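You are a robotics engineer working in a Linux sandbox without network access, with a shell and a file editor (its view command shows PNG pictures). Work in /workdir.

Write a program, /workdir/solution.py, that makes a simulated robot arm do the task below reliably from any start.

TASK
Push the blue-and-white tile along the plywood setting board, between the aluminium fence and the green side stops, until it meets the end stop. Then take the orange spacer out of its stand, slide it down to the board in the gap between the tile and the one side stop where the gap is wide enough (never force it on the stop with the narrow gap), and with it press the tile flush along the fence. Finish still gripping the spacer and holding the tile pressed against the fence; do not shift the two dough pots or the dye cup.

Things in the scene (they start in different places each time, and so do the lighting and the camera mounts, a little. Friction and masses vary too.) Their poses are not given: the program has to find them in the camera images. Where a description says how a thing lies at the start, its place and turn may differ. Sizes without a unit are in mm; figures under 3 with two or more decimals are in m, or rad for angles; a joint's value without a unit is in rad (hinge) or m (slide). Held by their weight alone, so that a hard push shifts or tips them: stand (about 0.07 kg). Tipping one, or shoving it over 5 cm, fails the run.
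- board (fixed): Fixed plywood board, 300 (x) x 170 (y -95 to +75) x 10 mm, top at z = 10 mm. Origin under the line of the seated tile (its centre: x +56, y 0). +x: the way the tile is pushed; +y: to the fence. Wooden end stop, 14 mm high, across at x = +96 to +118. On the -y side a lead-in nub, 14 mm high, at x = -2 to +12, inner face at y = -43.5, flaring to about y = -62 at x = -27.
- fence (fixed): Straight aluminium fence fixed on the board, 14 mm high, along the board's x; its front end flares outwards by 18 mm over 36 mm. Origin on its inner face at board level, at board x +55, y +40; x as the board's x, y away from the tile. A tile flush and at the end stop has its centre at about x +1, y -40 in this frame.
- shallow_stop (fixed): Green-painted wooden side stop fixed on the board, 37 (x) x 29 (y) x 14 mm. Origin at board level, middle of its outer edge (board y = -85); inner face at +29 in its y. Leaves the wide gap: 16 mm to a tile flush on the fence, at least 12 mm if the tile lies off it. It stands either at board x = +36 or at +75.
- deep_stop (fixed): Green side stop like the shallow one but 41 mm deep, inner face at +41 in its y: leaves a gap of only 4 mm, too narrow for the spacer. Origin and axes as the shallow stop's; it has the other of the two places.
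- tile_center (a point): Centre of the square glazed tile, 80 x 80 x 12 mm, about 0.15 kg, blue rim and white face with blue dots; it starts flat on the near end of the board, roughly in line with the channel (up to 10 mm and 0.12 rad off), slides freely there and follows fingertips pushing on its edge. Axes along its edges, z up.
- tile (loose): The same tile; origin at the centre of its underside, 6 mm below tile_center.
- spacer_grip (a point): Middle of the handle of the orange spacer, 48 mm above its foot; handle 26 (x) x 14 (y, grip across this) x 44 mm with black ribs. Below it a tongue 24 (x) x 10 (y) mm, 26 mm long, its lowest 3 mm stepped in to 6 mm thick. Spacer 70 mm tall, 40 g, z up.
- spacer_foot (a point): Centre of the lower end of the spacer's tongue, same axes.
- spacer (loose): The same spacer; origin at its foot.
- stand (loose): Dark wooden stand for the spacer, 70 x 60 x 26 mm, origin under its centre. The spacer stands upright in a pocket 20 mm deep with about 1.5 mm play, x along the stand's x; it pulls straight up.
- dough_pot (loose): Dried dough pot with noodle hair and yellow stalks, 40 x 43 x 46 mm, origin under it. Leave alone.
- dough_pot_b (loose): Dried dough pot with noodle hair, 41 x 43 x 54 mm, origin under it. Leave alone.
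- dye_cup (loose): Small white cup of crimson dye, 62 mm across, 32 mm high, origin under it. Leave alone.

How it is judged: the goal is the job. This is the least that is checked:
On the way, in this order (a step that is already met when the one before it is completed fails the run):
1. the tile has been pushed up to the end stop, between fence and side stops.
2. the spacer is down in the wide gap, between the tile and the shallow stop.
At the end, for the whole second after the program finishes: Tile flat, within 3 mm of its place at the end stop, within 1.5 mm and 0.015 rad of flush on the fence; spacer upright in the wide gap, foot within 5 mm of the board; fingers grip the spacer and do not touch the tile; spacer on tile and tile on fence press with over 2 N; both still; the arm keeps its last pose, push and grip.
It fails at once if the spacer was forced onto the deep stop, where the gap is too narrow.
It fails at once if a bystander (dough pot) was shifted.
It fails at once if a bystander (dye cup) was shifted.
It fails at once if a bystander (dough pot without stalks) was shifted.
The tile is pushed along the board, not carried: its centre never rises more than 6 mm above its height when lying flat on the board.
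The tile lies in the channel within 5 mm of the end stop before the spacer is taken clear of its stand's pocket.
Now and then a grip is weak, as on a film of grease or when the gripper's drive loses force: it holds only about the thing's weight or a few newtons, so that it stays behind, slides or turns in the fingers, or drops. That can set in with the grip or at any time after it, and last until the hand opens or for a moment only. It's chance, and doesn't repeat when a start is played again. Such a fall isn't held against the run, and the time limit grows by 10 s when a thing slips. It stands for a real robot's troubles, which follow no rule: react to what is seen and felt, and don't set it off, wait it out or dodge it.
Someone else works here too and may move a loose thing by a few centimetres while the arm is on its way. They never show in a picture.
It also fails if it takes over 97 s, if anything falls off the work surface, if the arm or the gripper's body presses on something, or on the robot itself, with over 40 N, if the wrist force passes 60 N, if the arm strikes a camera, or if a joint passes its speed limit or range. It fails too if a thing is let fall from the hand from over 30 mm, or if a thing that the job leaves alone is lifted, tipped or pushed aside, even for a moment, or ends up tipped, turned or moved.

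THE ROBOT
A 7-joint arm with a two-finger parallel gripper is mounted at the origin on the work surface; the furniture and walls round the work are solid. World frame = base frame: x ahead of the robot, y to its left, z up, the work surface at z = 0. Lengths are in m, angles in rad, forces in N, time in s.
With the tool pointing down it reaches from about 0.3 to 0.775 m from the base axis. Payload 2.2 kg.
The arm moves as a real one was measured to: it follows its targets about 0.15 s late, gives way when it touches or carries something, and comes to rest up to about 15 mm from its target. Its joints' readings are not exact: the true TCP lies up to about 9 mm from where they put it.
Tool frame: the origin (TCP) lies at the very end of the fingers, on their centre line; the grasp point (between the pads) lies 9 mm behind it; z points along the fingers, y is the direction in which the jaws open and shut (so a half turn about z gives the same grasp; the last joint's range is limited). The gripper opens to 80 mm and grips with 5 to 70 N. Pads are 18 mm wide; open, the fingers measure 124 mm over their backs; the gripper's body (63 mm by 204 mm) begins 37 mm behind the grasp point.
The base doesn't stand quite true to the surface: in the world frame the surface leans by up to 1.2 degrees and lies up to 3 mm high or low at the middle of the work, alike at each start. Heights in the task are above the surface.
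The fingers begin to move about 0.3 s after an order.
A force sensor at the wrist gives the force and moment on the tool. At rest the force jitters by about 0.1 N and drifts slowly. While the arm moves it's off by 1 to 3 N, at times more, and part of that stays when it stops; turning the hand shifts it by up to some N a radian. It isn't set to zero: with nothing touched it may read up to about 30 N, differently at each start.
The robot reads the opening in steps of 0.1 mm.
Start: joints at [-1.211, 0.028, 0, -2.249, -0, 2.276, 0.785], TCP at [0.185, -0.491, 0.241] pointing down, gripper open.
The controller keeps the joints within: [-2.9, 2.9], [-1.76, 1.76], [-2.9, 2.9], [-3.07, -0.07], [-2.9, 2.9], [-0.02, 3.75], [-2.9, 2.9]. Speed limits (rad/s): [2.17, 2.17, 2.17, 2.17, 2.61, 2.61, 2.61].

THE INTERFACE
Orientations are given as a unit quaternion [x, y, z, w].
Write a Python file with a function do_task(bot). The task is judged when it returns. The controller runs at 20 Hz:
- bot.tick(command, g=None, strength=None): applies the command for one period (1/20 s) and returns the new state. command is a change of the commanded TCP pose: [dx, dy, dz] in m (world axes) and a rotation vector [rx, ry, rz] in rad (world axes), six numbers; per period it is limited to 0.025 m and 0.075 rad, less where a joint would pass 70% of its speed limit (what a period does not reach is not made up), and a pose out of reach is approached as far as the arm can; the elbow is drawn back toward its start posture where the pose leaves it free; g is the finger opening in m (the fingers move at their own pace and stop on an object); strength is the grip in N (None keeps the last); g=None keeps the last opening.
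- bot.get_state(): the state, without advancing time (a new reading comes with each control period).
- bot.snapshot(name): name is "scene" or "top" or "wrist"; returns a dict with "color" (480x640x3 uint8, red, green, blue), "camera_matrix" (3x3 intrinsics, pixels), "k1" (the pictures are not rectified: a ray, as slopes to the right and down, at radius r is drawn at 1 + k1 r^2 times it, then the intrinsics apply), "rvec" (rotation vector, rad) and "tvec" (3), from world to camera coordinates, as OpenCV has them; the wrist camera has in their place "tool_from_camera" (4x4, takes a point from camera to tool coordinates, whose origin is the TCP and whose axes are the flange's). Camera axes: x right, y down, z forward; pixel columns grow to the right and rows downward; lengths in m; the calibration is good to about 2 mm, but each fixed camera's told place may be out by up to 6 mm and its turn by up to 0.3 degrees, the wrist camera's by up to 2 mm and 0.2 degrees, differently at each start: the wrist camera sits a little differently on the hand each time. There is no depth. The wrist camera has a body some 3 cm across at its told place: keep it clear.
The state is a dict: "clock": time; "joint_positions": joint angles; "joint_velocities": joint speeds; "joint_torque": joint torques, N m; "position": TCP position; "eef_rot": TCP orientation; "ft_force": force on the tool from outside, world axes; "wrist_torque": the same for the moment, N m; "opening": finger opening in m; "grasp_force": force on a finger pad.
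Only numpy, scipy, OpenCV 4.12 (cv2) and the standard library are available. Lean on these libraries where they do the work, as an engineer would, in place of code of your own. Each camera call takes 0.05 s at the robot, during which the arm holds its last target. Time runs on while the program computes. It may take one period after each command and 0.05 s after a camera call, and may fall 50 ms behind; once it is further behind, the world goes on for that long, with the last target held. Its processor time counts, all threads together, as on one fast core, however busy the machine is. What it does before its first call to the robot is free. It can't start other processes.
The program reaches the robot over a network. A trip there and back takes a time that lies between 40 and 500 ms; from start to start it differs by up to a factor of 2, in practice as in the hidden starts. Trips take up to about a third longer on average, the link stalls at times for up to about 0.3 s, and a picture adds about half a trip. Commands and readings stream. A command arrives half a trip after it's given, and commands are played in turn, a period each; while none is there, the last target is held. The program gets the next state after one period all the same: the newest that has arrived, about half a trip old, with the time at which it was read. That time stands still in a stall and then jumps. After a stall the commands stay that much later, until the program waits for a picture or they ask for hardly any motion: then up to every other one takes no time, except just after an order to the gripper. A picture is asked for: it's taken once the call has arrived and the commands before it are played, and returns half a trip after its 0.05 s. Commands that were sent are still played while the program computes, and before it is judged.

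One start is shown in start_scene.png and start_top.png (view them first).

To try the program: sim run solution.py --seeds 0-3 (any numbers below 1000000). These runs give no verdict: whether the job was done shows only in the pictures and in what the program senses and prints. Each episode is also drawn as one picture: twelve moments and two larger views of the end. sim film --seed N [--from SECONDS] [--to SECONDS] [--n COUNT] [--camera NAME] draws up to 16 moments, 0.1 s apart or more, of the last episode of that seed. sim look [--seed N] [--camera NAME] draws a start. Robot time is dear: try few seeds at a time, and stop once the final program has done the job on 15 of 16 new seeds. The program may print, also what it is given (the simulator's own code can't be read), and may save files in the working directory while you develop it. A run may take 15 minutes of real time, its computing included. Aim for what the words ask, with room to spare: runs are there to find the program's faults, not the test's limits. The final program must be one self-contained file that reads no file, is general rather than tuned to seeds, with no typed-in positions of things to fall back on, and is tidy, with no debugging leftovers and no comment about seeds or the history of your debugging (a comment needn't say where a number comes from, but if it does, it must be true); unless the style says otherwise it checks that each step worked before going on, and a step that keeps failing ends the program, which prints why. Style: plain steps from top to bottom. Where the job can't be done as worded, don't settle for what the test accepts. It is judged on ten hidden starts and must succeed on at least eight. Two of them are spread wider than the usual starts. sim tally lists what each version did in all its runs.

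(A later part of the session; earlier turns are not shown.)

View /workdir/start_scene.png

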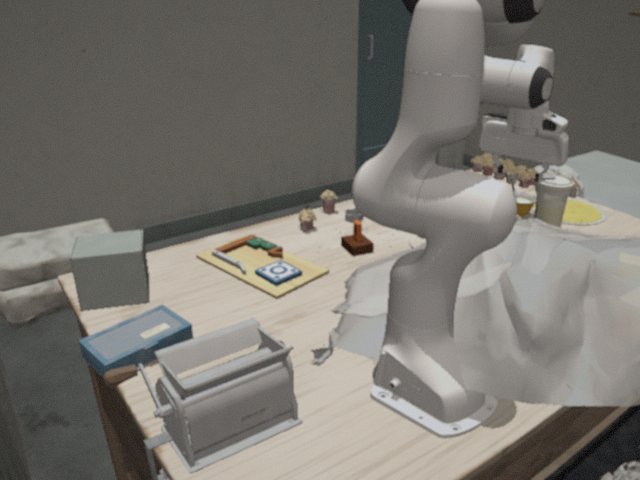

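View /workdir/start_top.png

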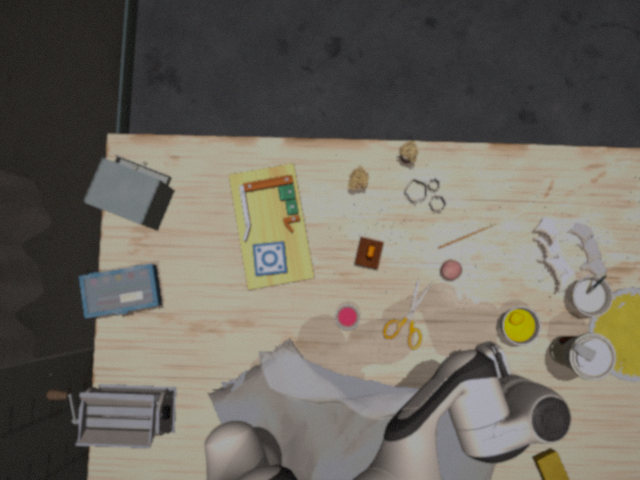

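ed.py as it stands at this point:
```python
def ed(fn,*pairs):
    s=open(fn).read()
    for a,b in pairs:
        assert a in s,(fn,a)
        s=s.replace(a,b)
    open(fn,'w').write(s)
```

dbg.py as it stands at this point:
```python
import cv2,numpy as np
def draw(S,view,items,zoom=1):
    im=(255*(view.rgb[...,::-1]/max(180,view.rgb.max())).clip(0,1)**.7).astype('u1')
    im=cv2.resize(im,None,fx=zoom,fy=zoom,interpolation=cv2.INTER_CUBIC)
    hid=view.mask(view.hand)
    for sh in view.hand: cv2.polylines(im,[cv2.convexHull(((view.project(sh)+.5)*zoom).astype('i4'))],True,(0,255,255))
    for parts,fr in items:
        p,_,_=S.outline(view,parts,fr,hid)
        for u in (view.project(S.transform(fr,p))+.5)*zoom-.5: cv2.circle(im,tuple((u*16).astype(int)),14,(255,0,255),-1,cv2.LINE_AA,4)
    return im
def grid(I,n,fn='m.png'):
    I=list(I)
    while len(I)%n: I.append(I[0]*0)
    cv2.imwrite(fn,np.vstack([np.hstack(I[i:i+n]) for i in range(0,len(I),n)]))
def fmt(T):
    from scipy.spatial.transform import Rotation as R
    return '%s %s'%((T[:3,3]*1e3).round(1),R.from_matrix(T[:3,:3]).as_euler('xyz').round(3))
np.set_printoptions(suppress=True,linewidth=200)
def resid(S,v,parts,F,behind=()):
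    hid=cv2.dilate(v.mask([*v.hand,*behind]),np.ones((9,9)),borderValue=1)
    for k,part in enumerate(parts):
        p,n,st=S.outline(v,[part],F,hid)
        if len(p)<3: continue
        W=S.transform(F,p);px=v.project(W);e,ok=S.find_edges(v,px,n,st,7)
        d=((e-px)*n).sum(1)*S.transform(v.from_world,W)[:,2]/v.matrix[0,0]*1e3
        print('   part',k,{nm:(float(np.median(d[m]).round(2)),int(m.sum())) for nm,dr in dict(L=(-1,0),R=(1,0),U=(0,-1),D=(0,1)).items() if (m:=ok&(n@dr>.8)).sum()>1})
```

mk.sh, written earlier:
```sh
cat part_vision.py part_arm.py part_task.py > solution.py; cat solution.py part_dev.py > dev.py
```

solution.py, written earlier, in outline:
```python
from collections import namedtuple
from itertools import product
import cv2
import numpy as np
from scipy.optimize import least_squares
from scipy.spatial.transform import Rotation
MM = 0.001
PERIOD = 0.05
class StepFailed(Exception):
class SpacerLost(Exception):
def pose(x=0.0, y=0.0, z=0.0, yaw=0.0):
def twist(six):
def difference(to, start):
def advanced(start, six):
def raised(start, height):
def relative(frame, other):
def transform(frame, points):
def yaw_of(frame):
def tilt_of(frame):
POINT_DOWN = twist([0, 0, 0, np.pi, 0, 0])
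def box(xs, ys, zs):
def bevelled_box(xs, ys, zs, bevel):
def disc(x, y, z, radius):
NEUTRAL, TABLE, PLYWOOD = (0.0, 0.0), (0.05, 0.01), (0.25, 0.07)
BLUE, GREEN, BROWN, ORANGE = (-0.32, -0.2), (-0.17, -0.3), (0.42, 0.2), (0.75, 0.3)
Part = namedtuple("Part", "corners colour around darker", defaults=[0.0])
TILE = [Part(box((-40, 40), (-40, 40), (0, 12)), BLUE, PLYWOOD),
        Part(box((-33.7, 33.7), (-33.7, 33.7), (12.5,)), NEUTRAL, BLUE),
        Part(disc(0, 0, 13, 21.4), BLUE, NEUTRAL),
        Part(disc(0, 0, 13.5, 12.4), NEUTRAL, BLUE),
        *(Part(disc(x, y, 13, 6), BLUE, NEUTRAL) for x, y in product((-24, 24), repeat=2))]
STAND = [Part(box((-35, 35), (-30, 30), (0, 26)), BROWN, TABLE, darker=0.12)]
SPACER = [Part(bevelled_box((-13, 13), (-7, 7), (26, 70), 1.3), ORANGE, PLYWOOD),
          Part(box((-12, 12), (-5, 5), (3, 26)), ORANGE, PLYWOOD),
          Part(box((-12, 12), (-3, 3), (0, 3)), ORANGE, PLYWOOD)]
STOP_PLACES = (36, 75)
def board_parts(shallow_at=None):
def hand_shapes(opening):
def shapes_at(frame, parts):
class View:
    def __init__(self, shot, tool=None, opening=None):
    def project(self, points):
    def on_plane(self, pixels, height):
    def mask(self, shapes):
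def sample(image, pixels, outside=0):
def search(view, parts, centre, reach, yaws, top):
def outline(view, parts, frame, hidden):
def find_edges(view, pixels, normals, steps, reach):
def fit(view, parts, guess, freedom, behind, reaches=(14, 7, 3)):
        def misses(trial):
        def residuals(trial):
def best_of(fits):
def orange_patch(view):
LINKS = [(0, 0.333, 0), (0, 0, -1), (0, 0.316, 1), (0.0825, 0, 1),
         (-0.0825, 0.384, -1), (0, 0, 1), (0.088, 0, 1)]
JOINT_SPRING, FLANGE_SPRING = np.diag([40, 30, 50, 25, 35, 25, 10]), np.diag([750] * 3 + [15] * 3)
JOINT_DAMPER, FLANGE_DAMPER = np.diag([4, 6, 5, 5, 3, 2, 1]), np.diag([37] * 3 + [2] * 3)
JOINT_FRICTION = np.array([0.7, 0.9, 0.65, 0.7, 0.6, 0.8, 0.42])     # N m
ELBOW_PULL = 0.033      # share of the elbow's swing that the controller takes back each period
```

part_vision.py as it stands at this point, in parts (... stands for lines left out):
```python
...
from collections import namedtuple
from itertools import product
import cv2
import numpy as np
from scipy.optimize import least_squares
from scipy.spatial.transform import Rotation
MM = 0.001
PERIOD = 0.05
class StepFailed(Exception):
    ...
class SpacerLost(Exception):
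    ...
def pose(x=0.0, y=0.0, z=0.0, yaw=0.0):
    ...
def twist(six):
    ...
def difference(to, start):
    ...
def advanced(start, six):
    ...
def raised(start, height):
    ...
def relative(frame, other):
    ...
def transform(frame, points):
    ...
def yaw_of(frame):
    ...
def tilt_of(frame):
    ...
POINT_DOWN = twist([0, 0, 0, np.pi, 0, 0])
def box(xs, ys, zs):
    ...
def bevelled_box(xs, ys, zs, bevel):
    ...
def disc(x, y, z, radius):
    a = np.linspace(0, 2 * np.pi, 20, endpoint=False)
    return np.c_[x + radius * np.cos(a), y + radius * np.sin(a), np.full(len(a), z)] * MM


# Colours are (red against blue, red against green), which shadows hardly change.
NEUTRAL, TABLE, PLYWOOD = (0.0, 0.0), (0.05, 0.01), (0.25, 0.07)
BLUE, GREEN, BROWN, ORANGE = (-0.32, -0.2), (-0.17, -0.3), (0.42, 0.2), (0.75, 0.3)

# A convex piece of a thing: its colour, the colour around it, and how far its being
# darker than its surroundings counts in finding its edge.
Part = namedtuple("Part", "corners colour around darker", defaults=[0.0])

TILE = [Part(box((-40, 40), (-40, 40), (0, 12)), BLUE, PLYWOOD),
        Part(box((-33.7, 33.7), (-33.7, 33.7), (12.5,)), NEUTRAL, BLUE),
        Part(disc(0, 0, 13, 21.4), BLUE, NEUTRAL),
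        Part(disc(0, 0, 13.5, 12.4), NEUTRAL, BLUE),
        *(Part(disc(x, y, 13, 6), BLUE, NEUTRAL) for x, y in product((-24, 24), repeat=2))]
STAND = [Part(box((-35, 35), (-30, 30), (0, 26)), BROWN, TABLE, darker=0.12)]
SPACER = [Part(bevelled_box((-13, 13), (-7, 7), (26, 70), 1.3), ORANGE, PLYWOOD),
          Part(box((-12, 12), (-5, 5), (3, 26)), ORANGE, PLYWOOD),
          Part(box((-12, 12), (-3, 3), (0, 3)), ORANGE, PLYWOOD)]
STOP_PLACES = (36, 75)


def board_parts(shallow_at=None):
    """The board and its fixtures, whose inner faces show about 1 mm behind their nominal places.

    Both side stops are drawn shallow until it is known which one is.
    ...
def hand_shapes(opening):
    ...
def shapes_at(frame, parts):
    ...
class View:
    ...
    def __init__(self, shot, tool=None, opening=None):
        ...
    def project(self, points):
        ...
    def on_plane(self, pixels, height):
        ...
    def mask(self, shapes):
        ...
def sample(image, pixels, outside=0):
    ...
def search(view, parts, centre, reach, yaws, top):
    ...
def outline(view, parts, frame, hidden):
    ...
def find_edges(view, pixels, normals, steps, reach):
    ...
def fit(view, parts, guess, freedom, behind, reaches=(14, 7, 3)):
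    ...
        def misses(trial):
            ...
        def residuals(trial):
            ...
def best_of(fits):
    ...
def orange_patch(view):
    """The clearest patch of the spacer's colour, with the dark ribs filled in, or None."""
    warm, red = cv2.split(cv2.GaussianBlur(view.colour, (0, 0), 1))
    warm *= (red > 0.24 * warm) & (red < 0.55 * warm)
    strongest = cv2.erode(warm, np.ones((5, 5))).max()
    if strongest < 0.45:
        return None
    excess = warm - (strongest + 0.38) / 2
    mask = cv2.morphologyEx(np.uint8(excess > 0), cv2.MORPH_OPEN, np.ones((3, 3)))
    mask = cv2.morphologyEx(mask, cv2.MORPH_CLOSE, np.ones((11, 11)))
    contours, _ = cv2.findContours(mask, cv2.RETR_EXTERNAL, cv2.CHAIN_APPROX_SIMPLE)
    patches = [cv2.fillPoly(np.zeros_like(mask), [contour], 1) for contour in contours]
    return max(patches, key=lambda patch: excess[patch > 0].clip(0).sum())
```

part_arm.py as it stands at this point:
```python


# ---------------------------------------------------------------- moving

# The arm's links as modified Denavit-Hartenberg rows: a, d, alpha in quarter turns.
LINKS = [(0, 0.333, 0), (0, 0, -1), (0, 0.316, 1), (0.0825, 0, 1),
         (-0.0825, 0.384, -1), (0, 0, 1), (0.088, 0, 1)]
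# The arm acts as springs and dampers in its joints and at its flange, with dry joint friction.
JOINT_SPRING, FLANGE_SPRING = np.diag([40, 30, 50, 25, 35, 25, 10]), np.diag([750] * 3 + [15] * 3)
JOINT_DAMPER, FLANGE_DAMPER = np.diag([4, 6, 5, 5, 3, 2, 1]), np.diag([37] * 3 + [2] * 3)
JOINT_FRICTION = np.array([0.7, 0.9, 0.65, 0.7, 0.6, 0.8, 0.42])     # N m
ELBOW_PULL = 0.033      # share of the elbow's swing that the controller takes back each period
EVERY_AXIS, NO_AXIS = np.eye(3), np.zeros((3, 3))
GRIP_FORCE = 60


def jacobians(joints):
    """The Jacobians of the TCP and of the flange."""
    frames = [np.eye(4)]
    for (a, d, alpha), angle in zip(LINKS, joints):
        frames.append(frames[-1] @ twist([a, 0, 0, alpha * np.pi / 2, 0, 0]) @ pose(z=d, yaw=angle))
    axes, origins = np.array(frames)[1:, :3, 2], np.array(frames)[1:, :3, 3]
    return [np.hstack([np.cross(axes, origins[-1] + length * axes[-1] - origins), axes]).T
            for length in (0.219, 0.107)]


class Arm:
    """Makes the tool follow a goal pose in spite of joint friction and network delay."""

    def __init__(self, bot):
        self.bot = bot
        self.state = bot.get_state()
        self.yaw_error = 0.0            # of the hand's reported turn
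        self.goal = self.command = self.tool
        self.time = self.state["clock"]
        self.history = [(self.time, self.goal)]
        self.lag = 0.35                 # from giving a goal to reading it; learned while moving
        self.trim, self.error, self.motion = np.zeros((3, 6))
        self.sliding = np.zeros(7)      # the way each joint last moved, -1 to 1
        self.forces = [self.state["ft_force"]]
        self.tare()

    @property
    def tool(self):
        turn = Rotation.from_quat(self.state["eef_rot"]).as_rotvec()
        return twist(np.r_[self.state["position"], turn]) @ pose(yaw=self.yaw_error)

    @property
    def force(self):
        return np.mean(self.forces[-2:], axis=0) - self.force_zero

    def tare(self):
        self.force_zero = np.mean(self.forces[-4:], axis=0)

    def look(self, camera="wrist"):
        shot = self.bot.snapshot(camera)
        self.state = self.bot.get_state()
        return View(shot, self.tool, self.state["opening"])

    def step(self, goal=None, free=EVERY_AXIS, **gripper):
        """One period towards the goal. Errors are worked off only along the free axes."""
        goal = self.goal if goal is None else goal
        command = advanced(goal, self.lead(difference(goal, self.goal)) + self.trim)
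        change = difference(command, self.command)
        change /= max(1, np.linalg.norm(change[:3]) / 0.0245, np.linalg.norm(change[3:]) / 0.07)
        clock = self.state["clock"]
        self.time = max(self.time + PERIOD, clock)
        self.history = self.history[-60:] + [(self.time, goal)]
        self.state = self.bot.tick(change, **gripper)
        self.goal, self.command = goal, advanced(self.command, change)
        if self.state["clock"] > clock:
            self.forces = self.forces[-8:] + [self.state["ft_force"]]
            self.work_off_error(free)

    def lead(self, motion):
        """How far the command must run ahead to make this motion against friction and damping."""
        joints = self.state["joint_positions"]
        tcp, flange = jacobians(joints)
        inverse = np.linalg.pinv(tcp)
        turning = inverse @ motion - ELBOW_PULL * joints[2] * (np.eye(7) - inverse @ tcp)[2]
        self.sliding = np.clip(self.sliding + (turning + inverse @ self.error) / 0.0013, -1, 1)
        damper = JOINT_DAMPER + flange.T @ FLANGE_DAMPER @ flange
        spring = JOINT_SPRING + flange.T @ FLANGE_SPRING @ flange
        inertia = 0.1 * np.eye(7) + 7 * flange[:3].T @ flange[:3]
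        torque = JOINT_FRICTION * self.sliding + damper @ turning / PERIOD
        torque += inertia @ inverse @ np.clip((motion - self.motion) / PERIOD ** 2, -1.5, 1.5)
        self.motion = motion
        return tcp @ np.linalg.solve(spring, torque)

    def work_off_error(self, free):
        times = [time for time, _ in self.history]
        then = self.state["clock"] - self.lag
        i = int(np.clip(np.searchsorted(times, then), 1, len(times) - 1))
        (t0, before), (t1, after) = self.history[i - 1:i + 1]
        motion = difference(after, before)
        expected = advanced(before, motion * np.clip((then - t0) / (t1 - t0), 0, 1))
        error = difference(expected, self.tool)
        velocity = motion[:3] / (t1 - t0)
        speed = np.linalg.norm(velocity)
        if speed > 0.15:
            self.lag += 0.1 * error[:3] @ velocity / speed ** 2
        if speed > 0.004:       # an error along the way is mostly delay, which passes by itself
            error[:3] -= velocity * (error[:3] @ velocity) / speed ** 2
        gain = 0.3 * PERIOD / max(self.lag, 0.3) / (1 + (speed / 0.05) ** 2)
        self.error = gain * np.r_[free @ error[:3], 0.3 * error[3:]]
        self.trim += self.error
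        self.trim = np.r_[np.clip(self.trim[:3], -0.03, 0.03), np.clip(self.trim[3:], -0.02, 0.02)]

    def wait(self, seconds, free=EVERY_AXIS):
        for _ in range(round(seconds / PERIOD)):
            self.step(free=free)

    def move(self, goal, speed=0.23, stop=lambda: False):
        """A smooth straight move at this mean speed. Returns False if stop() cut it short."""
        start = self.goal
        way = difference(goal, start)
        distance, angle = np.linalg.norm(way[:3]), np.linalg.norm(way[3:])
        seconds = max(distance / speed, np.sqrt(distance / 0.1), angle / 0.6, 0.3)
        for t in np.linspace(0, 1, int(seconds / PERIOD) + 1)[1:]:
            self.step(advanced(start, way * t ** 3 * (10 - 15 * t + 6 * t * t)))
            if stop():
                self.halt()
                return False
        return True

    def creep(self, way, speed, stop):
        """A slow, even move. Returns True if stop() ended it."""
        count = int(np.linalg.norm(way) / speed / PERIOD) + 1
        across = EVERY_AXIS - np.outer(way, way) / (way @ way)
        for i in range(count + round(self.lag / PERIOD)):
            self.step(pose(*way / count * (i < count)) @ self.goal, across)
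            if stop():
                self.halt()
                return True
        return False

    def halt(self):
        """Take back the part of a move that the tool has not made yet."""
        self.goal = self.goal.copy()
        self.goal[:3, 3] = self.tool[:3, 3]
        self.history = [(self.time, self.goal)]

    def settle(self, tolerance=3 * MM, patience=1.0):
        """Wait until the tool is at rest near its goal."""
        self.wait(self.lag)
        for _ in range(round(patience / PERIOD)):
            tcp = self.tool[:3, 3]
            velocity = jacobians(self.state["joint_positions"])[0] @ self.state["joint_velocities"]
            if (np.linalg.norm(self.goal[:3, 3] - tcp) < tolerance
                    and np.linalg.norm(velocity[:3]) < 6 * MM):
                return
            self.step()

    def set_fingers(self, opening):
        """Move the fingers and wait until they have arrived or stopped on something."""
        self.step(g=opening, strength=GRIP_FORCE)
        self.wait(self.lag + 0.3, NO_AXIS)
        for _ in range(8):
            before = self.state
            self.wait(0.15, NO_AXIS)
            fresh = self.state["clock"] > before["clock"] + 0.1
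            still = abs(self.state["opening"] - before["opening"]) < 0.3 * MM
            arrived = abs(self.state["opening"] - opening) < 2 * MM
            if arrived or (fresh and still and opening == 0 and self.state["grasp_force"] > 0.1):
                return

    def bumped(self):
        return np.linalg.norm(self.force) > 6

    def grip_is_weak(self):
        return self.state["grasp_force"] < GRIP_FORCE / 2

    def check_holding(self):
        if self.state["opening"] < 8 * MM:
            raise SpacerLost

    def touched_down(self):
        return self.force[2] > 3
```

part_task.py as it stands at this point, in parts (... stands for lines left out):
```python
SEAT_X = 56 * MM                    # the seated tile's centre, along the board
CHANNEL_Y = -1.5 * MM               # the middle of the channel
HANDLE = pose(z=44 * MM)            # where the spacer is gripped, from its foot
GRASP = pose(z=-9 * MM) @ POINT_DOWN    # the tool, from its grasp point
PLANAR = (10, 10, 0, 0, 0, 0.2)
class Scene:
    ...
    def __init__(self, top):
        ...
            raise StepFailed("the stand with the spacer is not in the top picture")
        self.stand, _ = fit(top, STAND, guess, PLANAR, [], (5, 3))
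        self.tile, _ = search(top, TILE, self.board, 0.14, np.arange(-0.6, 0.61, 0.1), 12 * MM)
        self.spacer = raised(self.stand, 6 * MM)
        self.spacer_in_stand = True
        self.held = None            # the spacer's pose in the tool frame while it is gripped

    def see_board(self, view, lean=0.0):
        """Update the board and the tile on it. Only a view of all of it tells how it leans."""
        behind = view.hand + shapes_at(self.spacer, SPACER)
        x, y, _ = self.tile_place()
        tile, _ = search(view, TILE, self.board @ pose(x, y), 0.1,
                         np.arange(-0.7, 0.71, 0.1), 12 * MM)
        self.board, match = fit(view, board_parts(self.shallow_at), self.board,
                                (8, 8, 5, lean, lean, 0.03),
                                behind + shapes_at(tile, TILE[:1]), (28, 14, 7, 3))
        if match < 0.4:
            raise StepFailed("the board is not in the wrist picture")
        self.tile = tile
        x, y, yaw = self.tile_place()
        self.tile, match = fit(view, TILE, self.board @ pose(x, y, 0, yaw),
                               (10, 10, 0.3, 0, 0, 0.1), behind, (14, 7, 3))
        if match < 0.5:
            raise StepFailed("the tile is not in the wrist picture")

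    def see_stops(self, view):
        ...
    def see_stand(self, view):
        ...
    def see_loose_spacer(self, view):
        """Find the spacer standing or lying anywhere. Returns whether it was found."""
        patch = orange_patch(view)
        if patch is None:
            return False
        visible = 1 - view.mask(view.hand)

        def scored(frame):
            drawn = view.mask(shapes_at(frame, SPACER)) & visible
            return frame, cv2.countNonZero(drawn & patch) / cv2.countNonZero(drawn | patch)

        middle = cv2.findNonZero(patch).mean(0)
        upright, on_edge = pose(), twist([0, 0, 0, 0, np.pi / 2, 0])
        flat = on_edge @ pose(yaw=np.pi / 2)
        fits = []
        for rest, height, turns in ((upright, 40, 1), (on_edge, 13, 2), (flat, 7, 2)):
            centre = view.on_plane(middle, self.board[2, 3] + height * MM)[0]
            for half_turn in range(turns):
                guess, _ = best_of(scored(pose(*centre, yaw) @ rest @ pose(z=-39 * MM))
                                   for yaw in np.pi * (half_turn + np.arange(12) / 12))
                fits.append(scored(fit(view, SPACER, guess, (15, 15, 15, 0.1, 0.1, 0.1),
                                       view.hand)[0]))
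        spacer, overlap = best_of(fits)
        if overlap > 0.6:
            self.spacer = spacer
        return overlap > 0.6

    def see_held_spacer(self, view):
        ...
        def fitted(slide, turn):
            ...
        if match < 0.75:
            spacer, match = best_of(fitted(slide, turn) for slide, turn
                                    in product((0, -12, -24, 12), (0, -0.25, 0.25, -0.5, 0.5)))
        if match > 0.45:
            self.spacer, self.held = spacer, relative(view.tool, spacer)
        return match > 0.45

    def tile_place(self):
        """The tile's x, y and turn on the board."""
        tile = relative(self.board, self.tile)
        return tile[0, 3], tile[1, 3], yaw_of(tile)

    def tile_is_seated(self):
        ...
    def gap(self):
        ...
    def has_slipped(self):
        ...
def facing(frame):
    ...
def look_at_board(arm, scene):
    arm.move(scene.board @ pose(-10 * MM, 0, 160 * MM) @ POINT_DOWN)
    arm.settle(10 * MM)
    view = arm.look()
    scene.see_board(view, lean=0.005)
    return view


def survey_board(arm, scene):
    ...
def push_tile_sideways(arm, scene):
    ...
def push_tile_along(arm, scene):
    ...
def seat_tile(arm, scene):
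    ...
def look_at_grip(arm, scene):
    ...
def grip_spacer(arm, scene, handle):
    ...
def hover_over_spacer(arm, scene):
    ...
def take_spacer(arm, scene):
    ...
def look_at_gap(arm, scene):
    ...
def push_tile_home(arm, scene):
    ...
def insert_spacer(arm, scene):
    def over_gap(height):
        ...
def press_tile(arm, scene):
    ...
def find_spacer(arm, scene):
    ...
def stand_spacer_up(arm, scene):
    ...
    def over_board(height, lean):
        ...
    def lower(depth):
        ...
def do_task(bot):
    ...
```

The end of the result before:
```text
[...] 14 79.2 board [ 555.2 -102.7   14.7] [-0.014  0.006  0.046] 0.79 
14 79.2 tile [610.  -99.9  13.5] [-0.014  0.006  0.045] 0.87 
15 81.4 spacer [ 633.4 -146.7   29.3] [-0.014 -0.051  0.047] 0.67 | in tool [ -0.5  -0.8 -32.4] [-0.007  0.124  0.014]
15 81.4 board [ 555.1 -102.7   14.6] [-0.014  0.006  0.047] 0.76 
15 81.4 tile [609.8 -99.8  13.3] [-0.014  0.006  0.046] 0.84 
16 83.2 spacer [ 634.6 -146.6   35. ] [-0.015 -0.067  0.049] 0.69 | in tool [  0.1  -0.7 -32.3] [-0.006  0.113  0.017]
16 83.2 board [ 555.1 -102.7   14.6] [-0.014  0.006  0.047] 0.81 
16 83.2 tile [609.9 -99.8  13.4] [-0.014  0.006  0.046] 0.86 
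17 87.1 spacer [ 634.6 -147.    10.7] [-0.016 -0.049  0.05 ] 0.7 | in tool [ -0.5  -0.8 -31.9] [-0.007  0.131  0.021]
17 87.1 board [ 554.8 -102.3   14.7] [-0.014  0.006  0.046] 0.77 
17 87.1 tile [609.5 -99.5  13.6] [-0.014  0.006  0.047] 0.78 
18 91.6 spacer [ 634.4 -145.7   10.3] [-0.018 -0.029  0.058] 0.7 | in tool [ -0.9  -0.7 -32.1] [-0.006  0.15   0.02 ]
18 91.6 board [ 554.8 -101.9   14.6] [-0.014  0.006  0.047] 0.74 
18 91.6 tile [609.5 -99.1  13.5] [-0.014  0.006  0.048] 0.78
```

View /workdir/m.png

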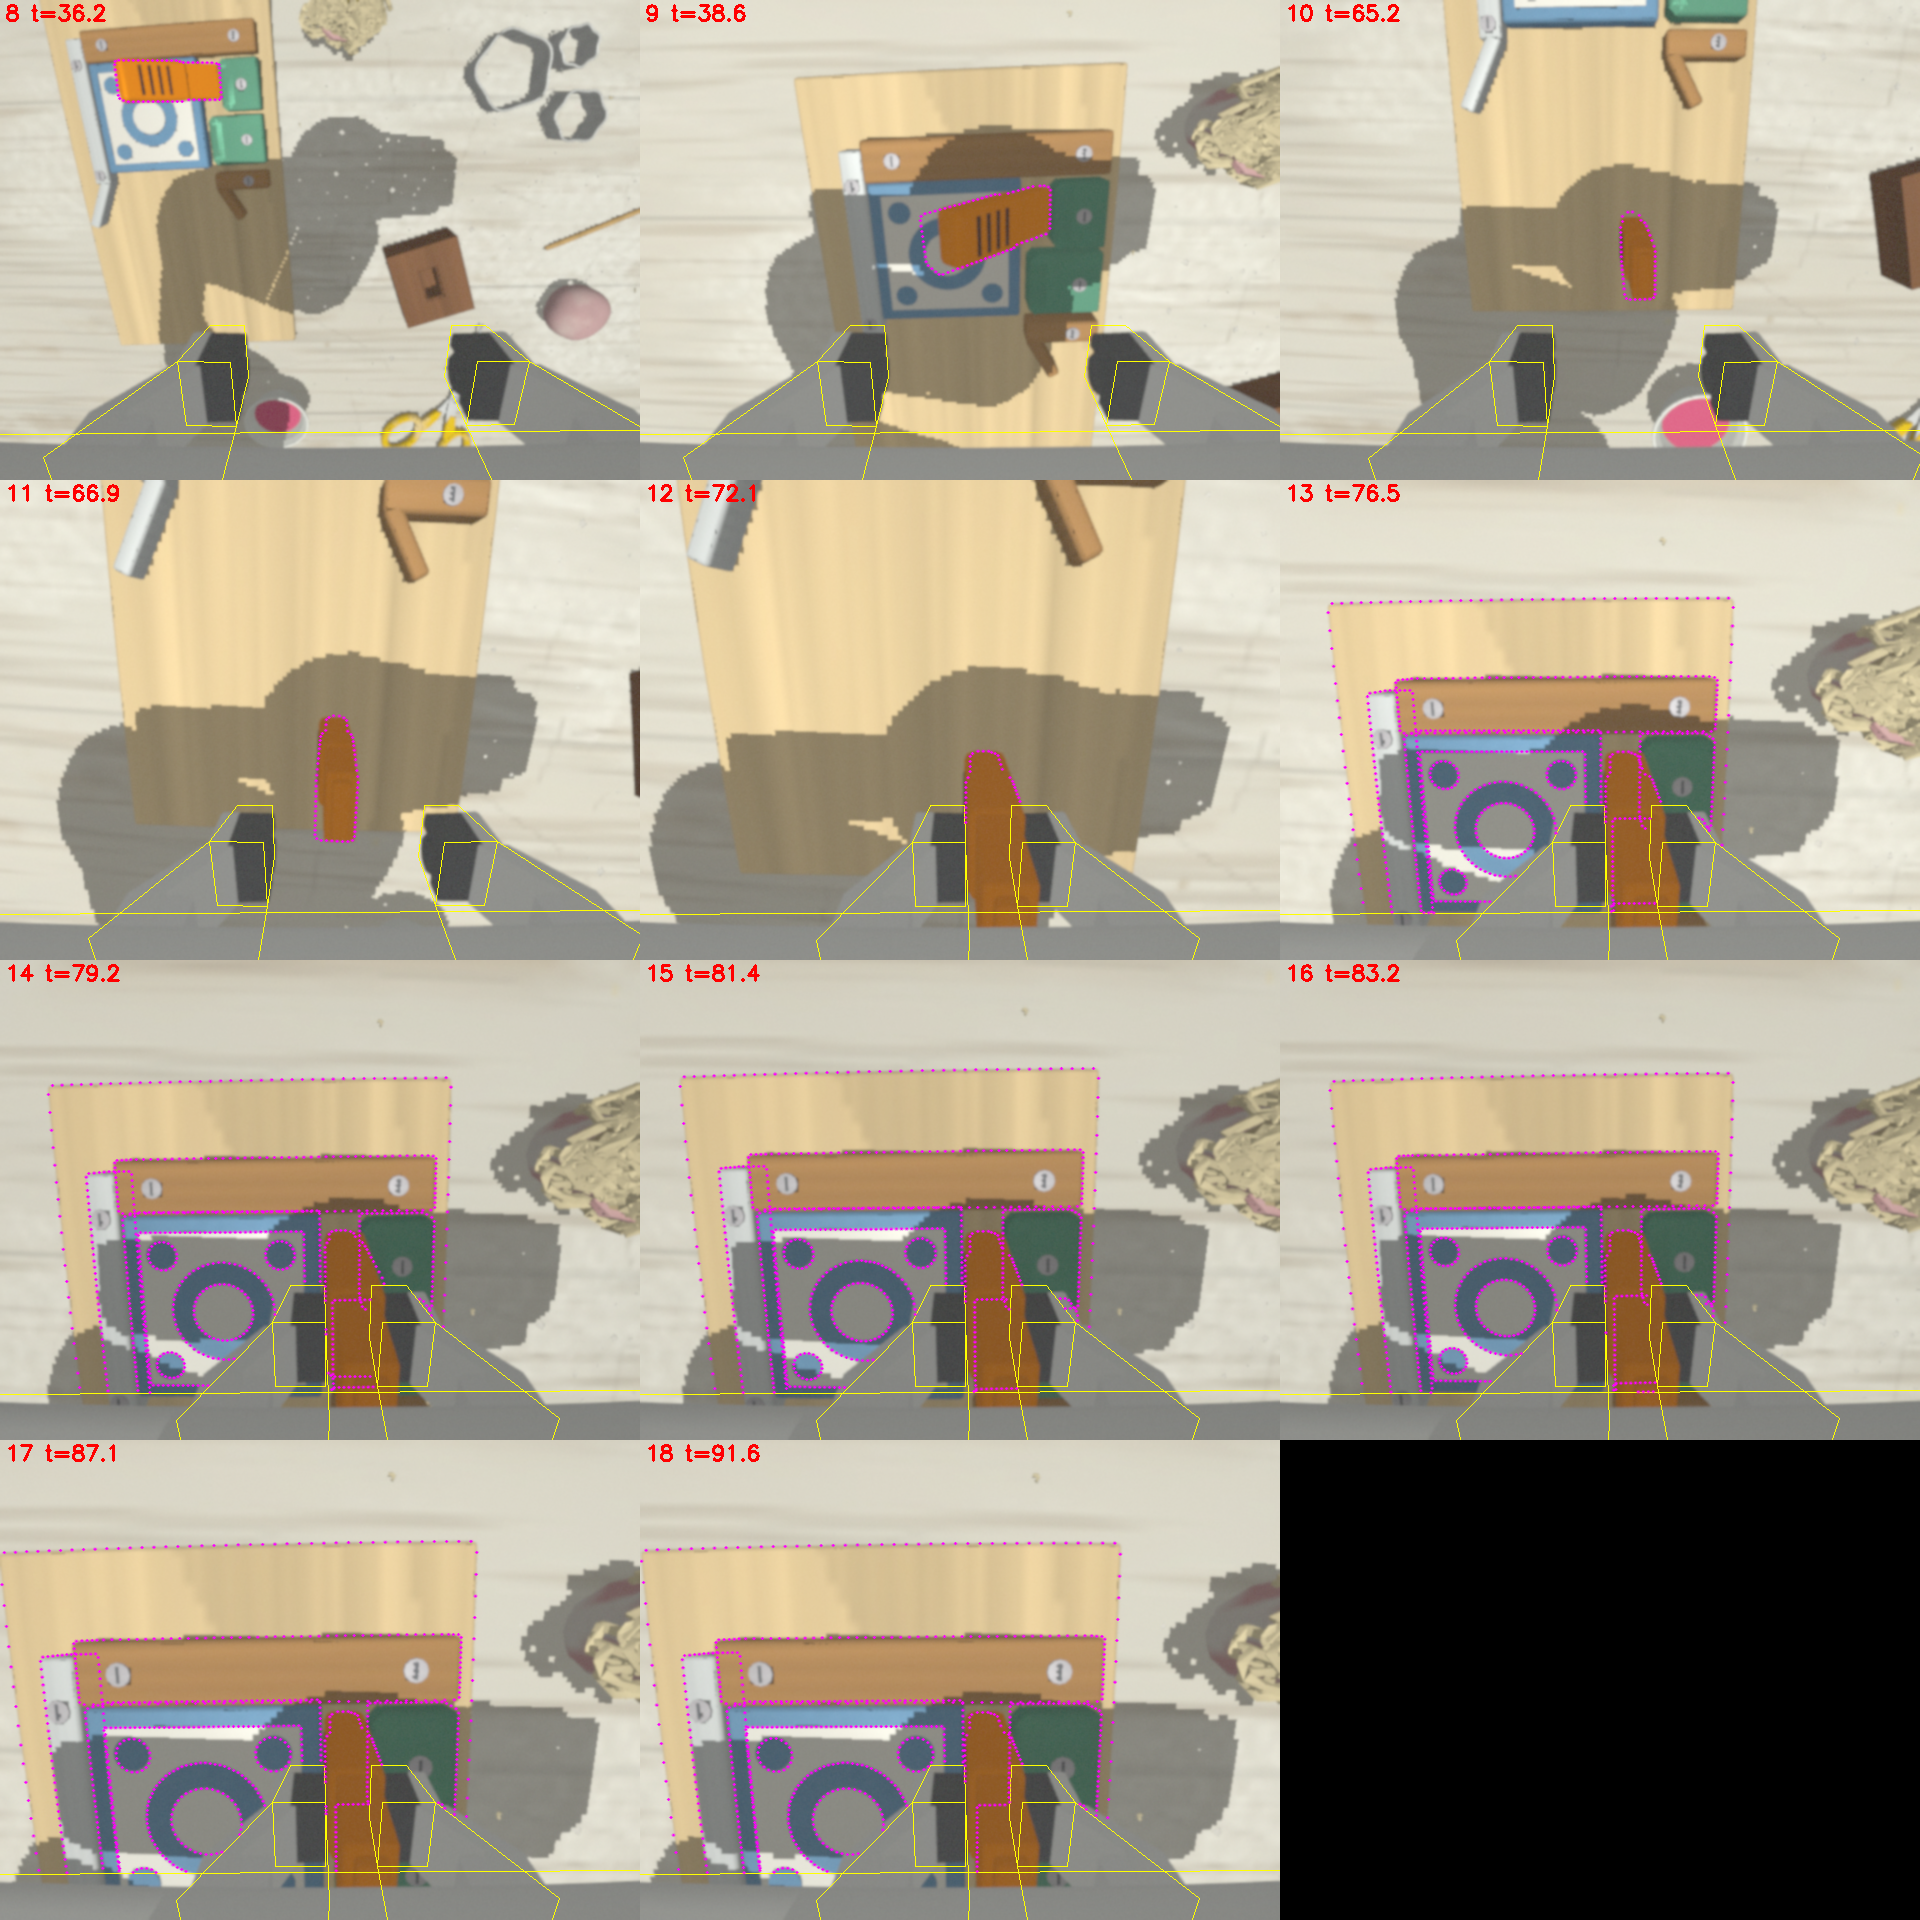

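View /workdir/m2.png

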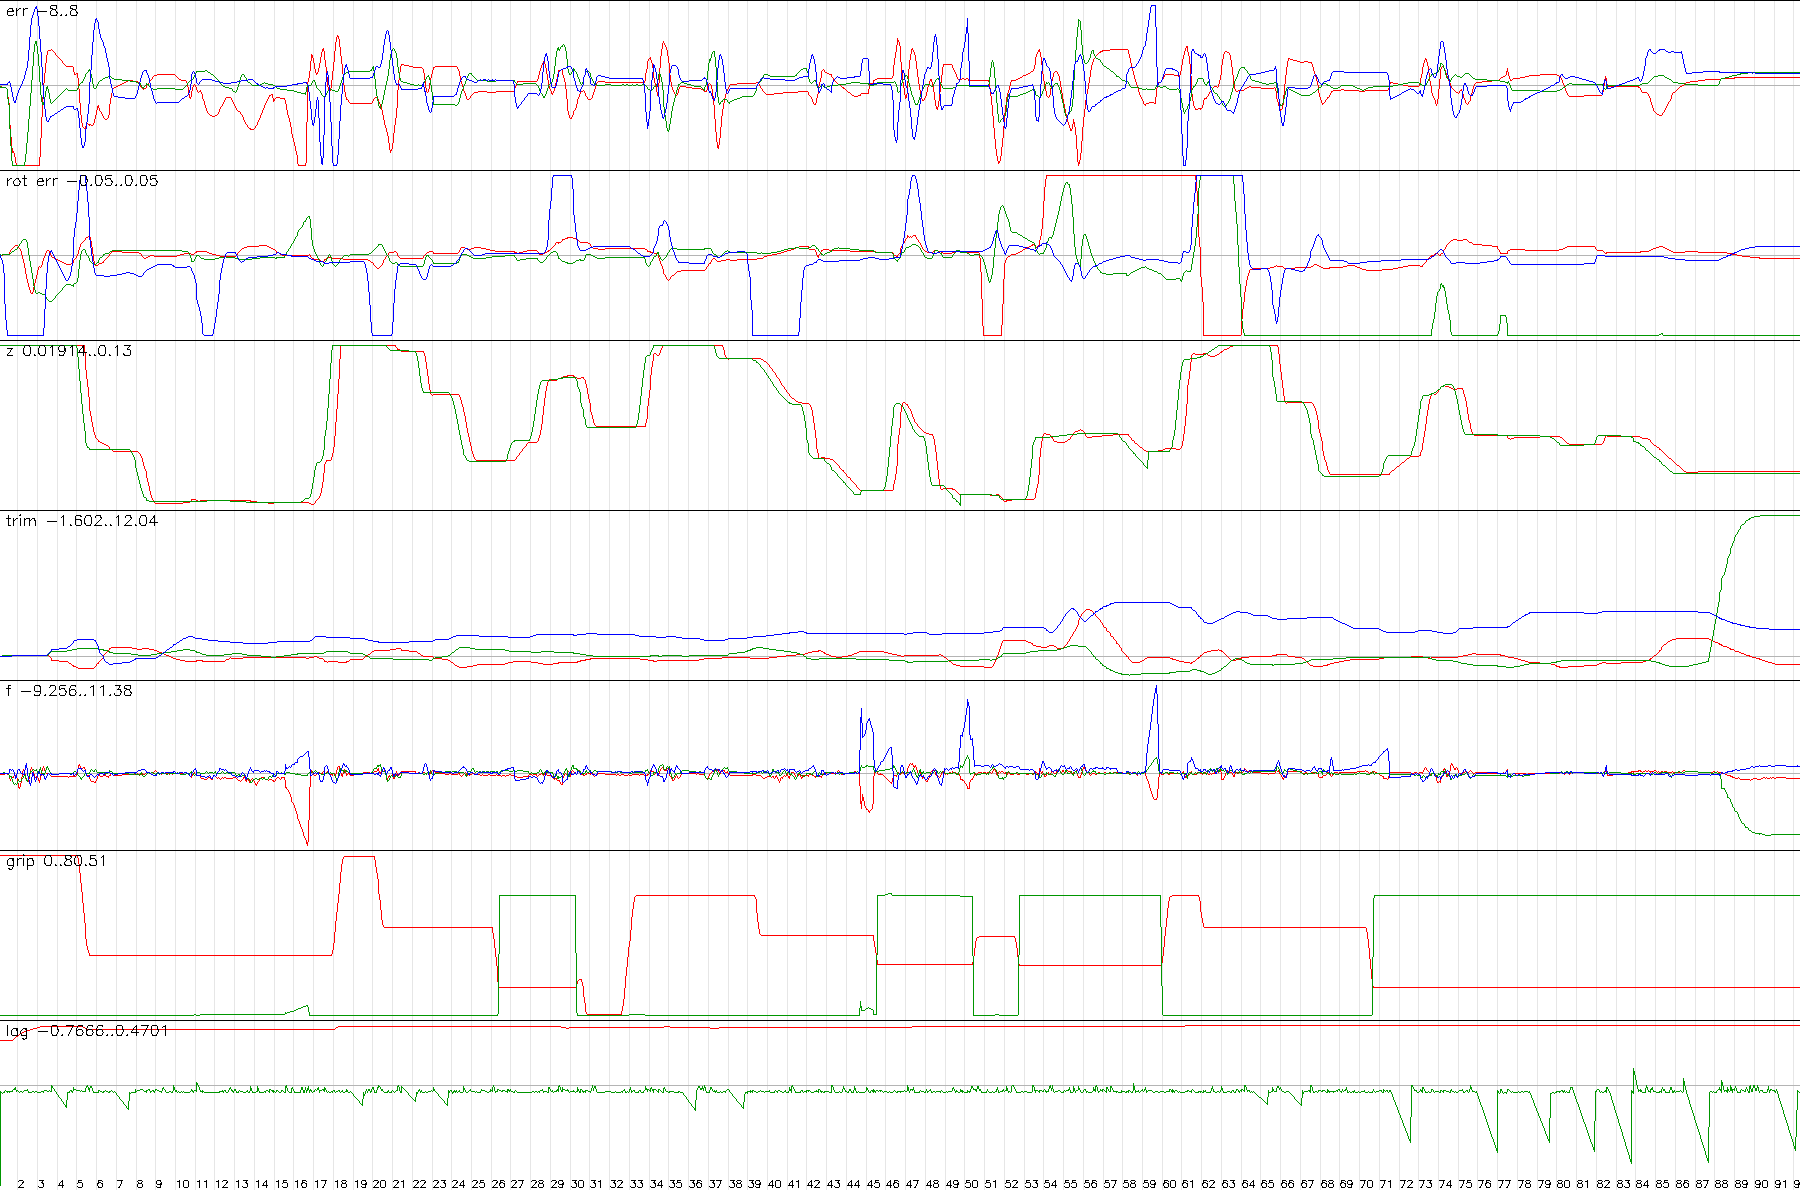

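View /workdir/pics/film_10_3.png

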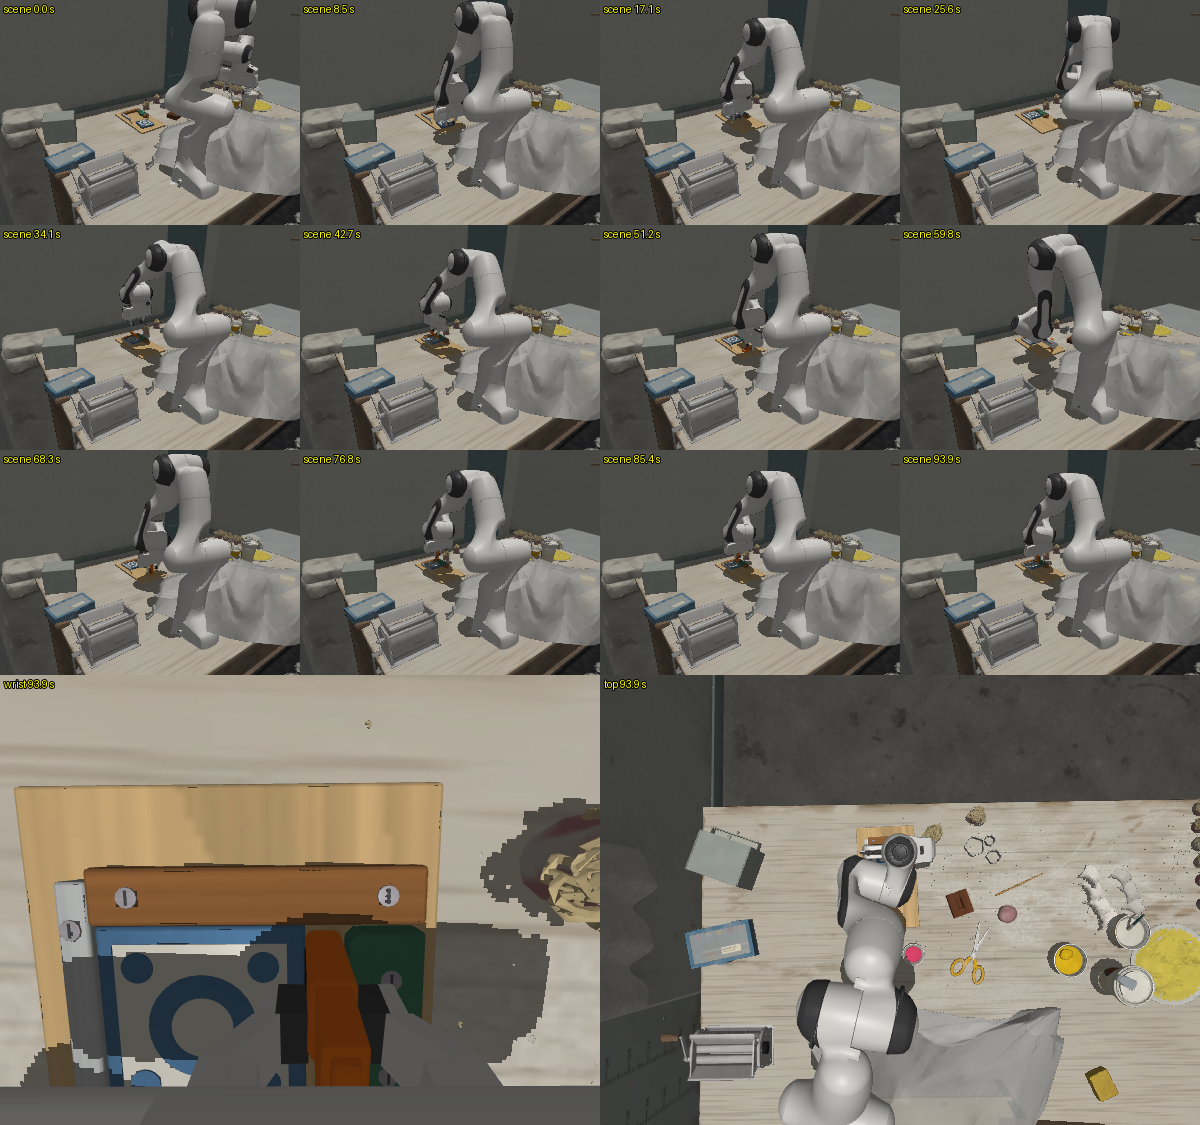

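```bash
cd /workdir; python3 - <<'E'
from ed import ed
ed('part_vision.py',
('STOP_PLACES =','RIBS = box((-11, 11), (-7, 7), (36, 60))\nSTOP_PLACES ='),
('''    """The clearest patch of the spacer's colour, with the dark ribs filled in, or None."""''','''    """Masks of the clearest patch of the spacer's colour and of the dark ribs in it, or None."""'''),
('''    return max(patches, key=lambda patch: excess[patch > 0].clip(0).sum())
''','''    patch = max(patches, key=lambda patch: excess[patch > 0].clip(0).sum())
    red = view.rgb[..., 0]
    thin_dark = red < 0.7 * cv2.morphologyEx(red, cv2.MORPH_CLOSE, np.ones((7, 7)))
    return patch, cv2.erode(patch, np.ones((5, 5))) & thin_dark
'''))
ed('part_arm.py',
('''        seconds = max(distance / speed, np.sqrt(distance / 0.1), angle / 0.6, 0.3)
        for t in np.linspace(0, 1, int(seconds / PERIOD) + 1)[1:]:
            self.step(advanced(start, way * t ** 3 * (10 - 15 * t + 6 * t * t)))
''','''        seconds = max(distance / speed, np.sqrt(distance / 0.1), angle / 0.7, 0.3)
        joints = self.state["joint_positions"]
        for share in np.diff(smooth_ramp(10), prepend=0):
            turning = np.linalg.pinv(jacobians(joints)[0]) @ way * share
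            joints = joints + turning
            seconds = max(seconds, 10 * np.abs(turning).max() / JOINT_SPEED)
        for share in smooth_ramp(int(seconds / PERIOD)):
            self.step(advanced(start, way * share))
'''),
("GRIP_FORCE = 60\n","JOINT_SPEED = 1.35      # rad/s, below the speed at which the controller cuts commands short\nGRIP_FORCE = 60\n"),
("class Arm:",'''def smooth_ramp(count):
    t = np.arange(1, count + 1) / count
    return t ** 3 * (10 - 15 * t + 6 * t ** 2)


class Arm:'''),
("np.clip(self.trim[3:], -0.02, 0.02)]","np.clip(self.trim[3:], -0.1, 0.1)]"))
s=open('part_task.py').read()
a=s.index("        patch = orange_patch(view)");b=s.index("    def tile_place")
s=s[:a]+'''        masks = orange_patch(view)
        if masks is None:
            return False
        patch, ribs = masks
        visible = 1 - view.mask(view.hand)

        def scored(frame):
            """Overlap with the patch; the ribs tell the handle's end from the tongue's."""
            drawn = view.mask(shapes_at(frame, SPACER)) & visible
            overlap = cv2.countNonZero(drawn & patch) / cv2.countNonZero(drawn | patch)
            astray = cv2.countNonZero(ribs & ~view.mask([transform(frame, RIBS)]))
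            return frame, overlap - 0.2 * astray / (cv2.countNonZero(ribs) + 30)

        middle = cv2.findNonZero(patch).mean(0)
        upright, on_edge = pose(), twist([0, 0, 0, 0, np.pi / 2, 0])
        flat = on_edge @ pose(yaw=np.pi / 2)
        guesses = [self.spacer]
        for rest, height, turns in ((upright, 39, 1), (on_edge, 13, 2), (flat, 7, 2)):
            centres = [view.on_plane(middle, self.board[2, 3] + (floor + height) * MM)[0]
                       for floor in (-8, 4, 16)]
            guesses += [best_of(scored(pose(*centre, yaw) @ rest @ pose(z=-37 * MM))
                                for centre in centres
                                for yaw in np.pi * (half_turn + np.arange(14) / 14))[0]
                        for half_turn in range(turns)]
        spacer, score = best_of(
            scored(fit(view, SPACER, guess, (15, 15, 15, 0.1, 0.1, 0.1), view.hand, (20, 10, 5, 3))[0])
            for guess in guesses)
        if score > 0.6:
            self.spacer = spacer
        return score > 0.6

    def see_held_spacer(self, view):
        """Update the spacer's pose in the fingers. Returns whether it hangs there foot down."""
        def fitted(slide, turn):
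            guess = (view.tool @ self.held @ HANDLE @ twist([0, 0, 0, 0, turn, 0])
                     @ pose(z=slide * MM) @ np.linalg.inv(HANDLE))
            return fit(view, SPACER, guess, (5, 2, 5, 0.005, 0.05, 0.005), view.hand[:1])

        spacer, match = fitted(0, 0)
        if match < 0.8:
            slips = [*product((0, -12, -24, 12), (0, -0.25, 0.25, -0.5, 0.5)), (18, np.pi)]
            spacer, match = best_of(fitted(slide, turn) for slide, turn in slips)
        if match < 0.5 or tilt_of(spacer) > 0.8:
            return False
        self.spacer, self.held = spacer, relative(view.tool, spacer)
        return True

'''+s[b:]
open('part_task.py','w').write(s)
ed('part_task.py',
('''    def see_board(self, view, lean=0.0):
        """Update the board and the tile on it. Only a view of all of it tells how it leans."""''','''    def see_board(self, view, lean=0.004):
        """Update the board and the tile on it; lean is how far the board's slope may be off."""'''),
("lean=0.005)","lean=0.02)"))
E
sh mk.sh; cat > t11.py <<'E'
import sys,pickle,time,solution as S
from solution import *
from dbg import *
cv2.setNumThreads(1)
L=pickle.load(open('d/r1698184.pkl','rb'));V=[View(*p[:3]) for p in L['pics']];I=[]
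s=Scene(V[0]);s.see_board(V[1],.02);print(fmt(s.board));s.see_stops(V[1]);s.see_board(V[2]);print(fmt(s.board));s.tile=s.board@pose(.056);s.see_board(V[3],.02);print(fmt(s.board),s.tile_place())
for n in (8,9,10,11):
    t=time.time();print(s.see_loose_spacer(V[n]),fmt(s.spacer),s.spacer[:3,2].round(2),time.time()-t);im=draw(S,V[n],[(SPACER,s.spacer)]);p,r=orange_patch(V[n]);im[r>0]=(0,255,0)
    cv2.drawContours(im,cv2.findContours(V[n].mask([transform(s.spacer,RIBS)]),0,2)[0],-1,(255,0,0));I.append(im)
s.held=np.linalg.inv(HANDLE@GRASP)
for n in range(12,16): print(s.see_held_spacer(V[n]),fmt(GRASP@s.held@HANDLE))
grid(I,2)
L=pickle.load(open('d/r1693702.pkl','rb'));print([(f[0],round(f[4],2)) for f in L['fits'] if f[1]=='spacer'])
E
python3 t11.py
```

View /workdir/m.png

```text
[ 553.4 -103.    15.3] [-0.015  0.015  0.064]
[ 556.1 -100.5   15. ] [-0.015  0.009  0.05 ]
[ 556.8 -103.4   14.6] [-0.016  0.006  0.045] (np.float64(0.05611034710959595), np.float64(-0.00028240914196406286), np.float64(-0.0008802807897636679))
True [ 635.9 -157.5   23.6] [ 1.396 -0.086 -3.13 ] [0.   0.98 0.17] 0.18661785125732422
True [ 635.3 -155.9   15.4] [ 0.895  0.027 -3.079] [-0.07  0.78  0.63] 0.23389387130737305
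True [ 458.8 -135.4    7. ] [-0.034 -0.066  0.079] [-0.07  0.03  1.  ] 0.15079498291015625
True [ 468.4 -135.9   42.5] [-2.827  1.03   0.434] [-0.87 -0.06 -0.49] 0.1962122917175293
False [0. 0. 0.] [0. 0. 0.]
False [0. 0. 0.] [0. 0. 0.]
False [0. 0. 0.] [0. 0. 0.]
False [0. 0. 0.] [0. 0. 0.]
[(4, np.float64(0.62)), (5, np.float64(0.61)), (6, np.float64(0.91)), (7, np.float64(0.87)), (8, np.float64(0.46)), (8, np.float64(0.46)), (8, np.float64(0.48)), (8, np.float64(0.6)), (8, np.float64(0.39)), (8, np.float64(0.56)), (8, np.float64(0.87)), (8, np.float64(0.88)), (8, np.float64(0.63)), (8, np.float64(0.49)), (8, np.float64(0.57)), (8, np.float64(0.82)), (8, np.float64(0.77)), (8, np.float64(0.61)), (8, np.float64(0.39)), (8, np.float64(0.59)), (8, np.float64(0.47)), (8, np.float64(0.5)), (8, np.float64(0.48)), (8, np.float64(0.54)), (8, np.float64(0.41)), (9, np.float64(0.93))]
```

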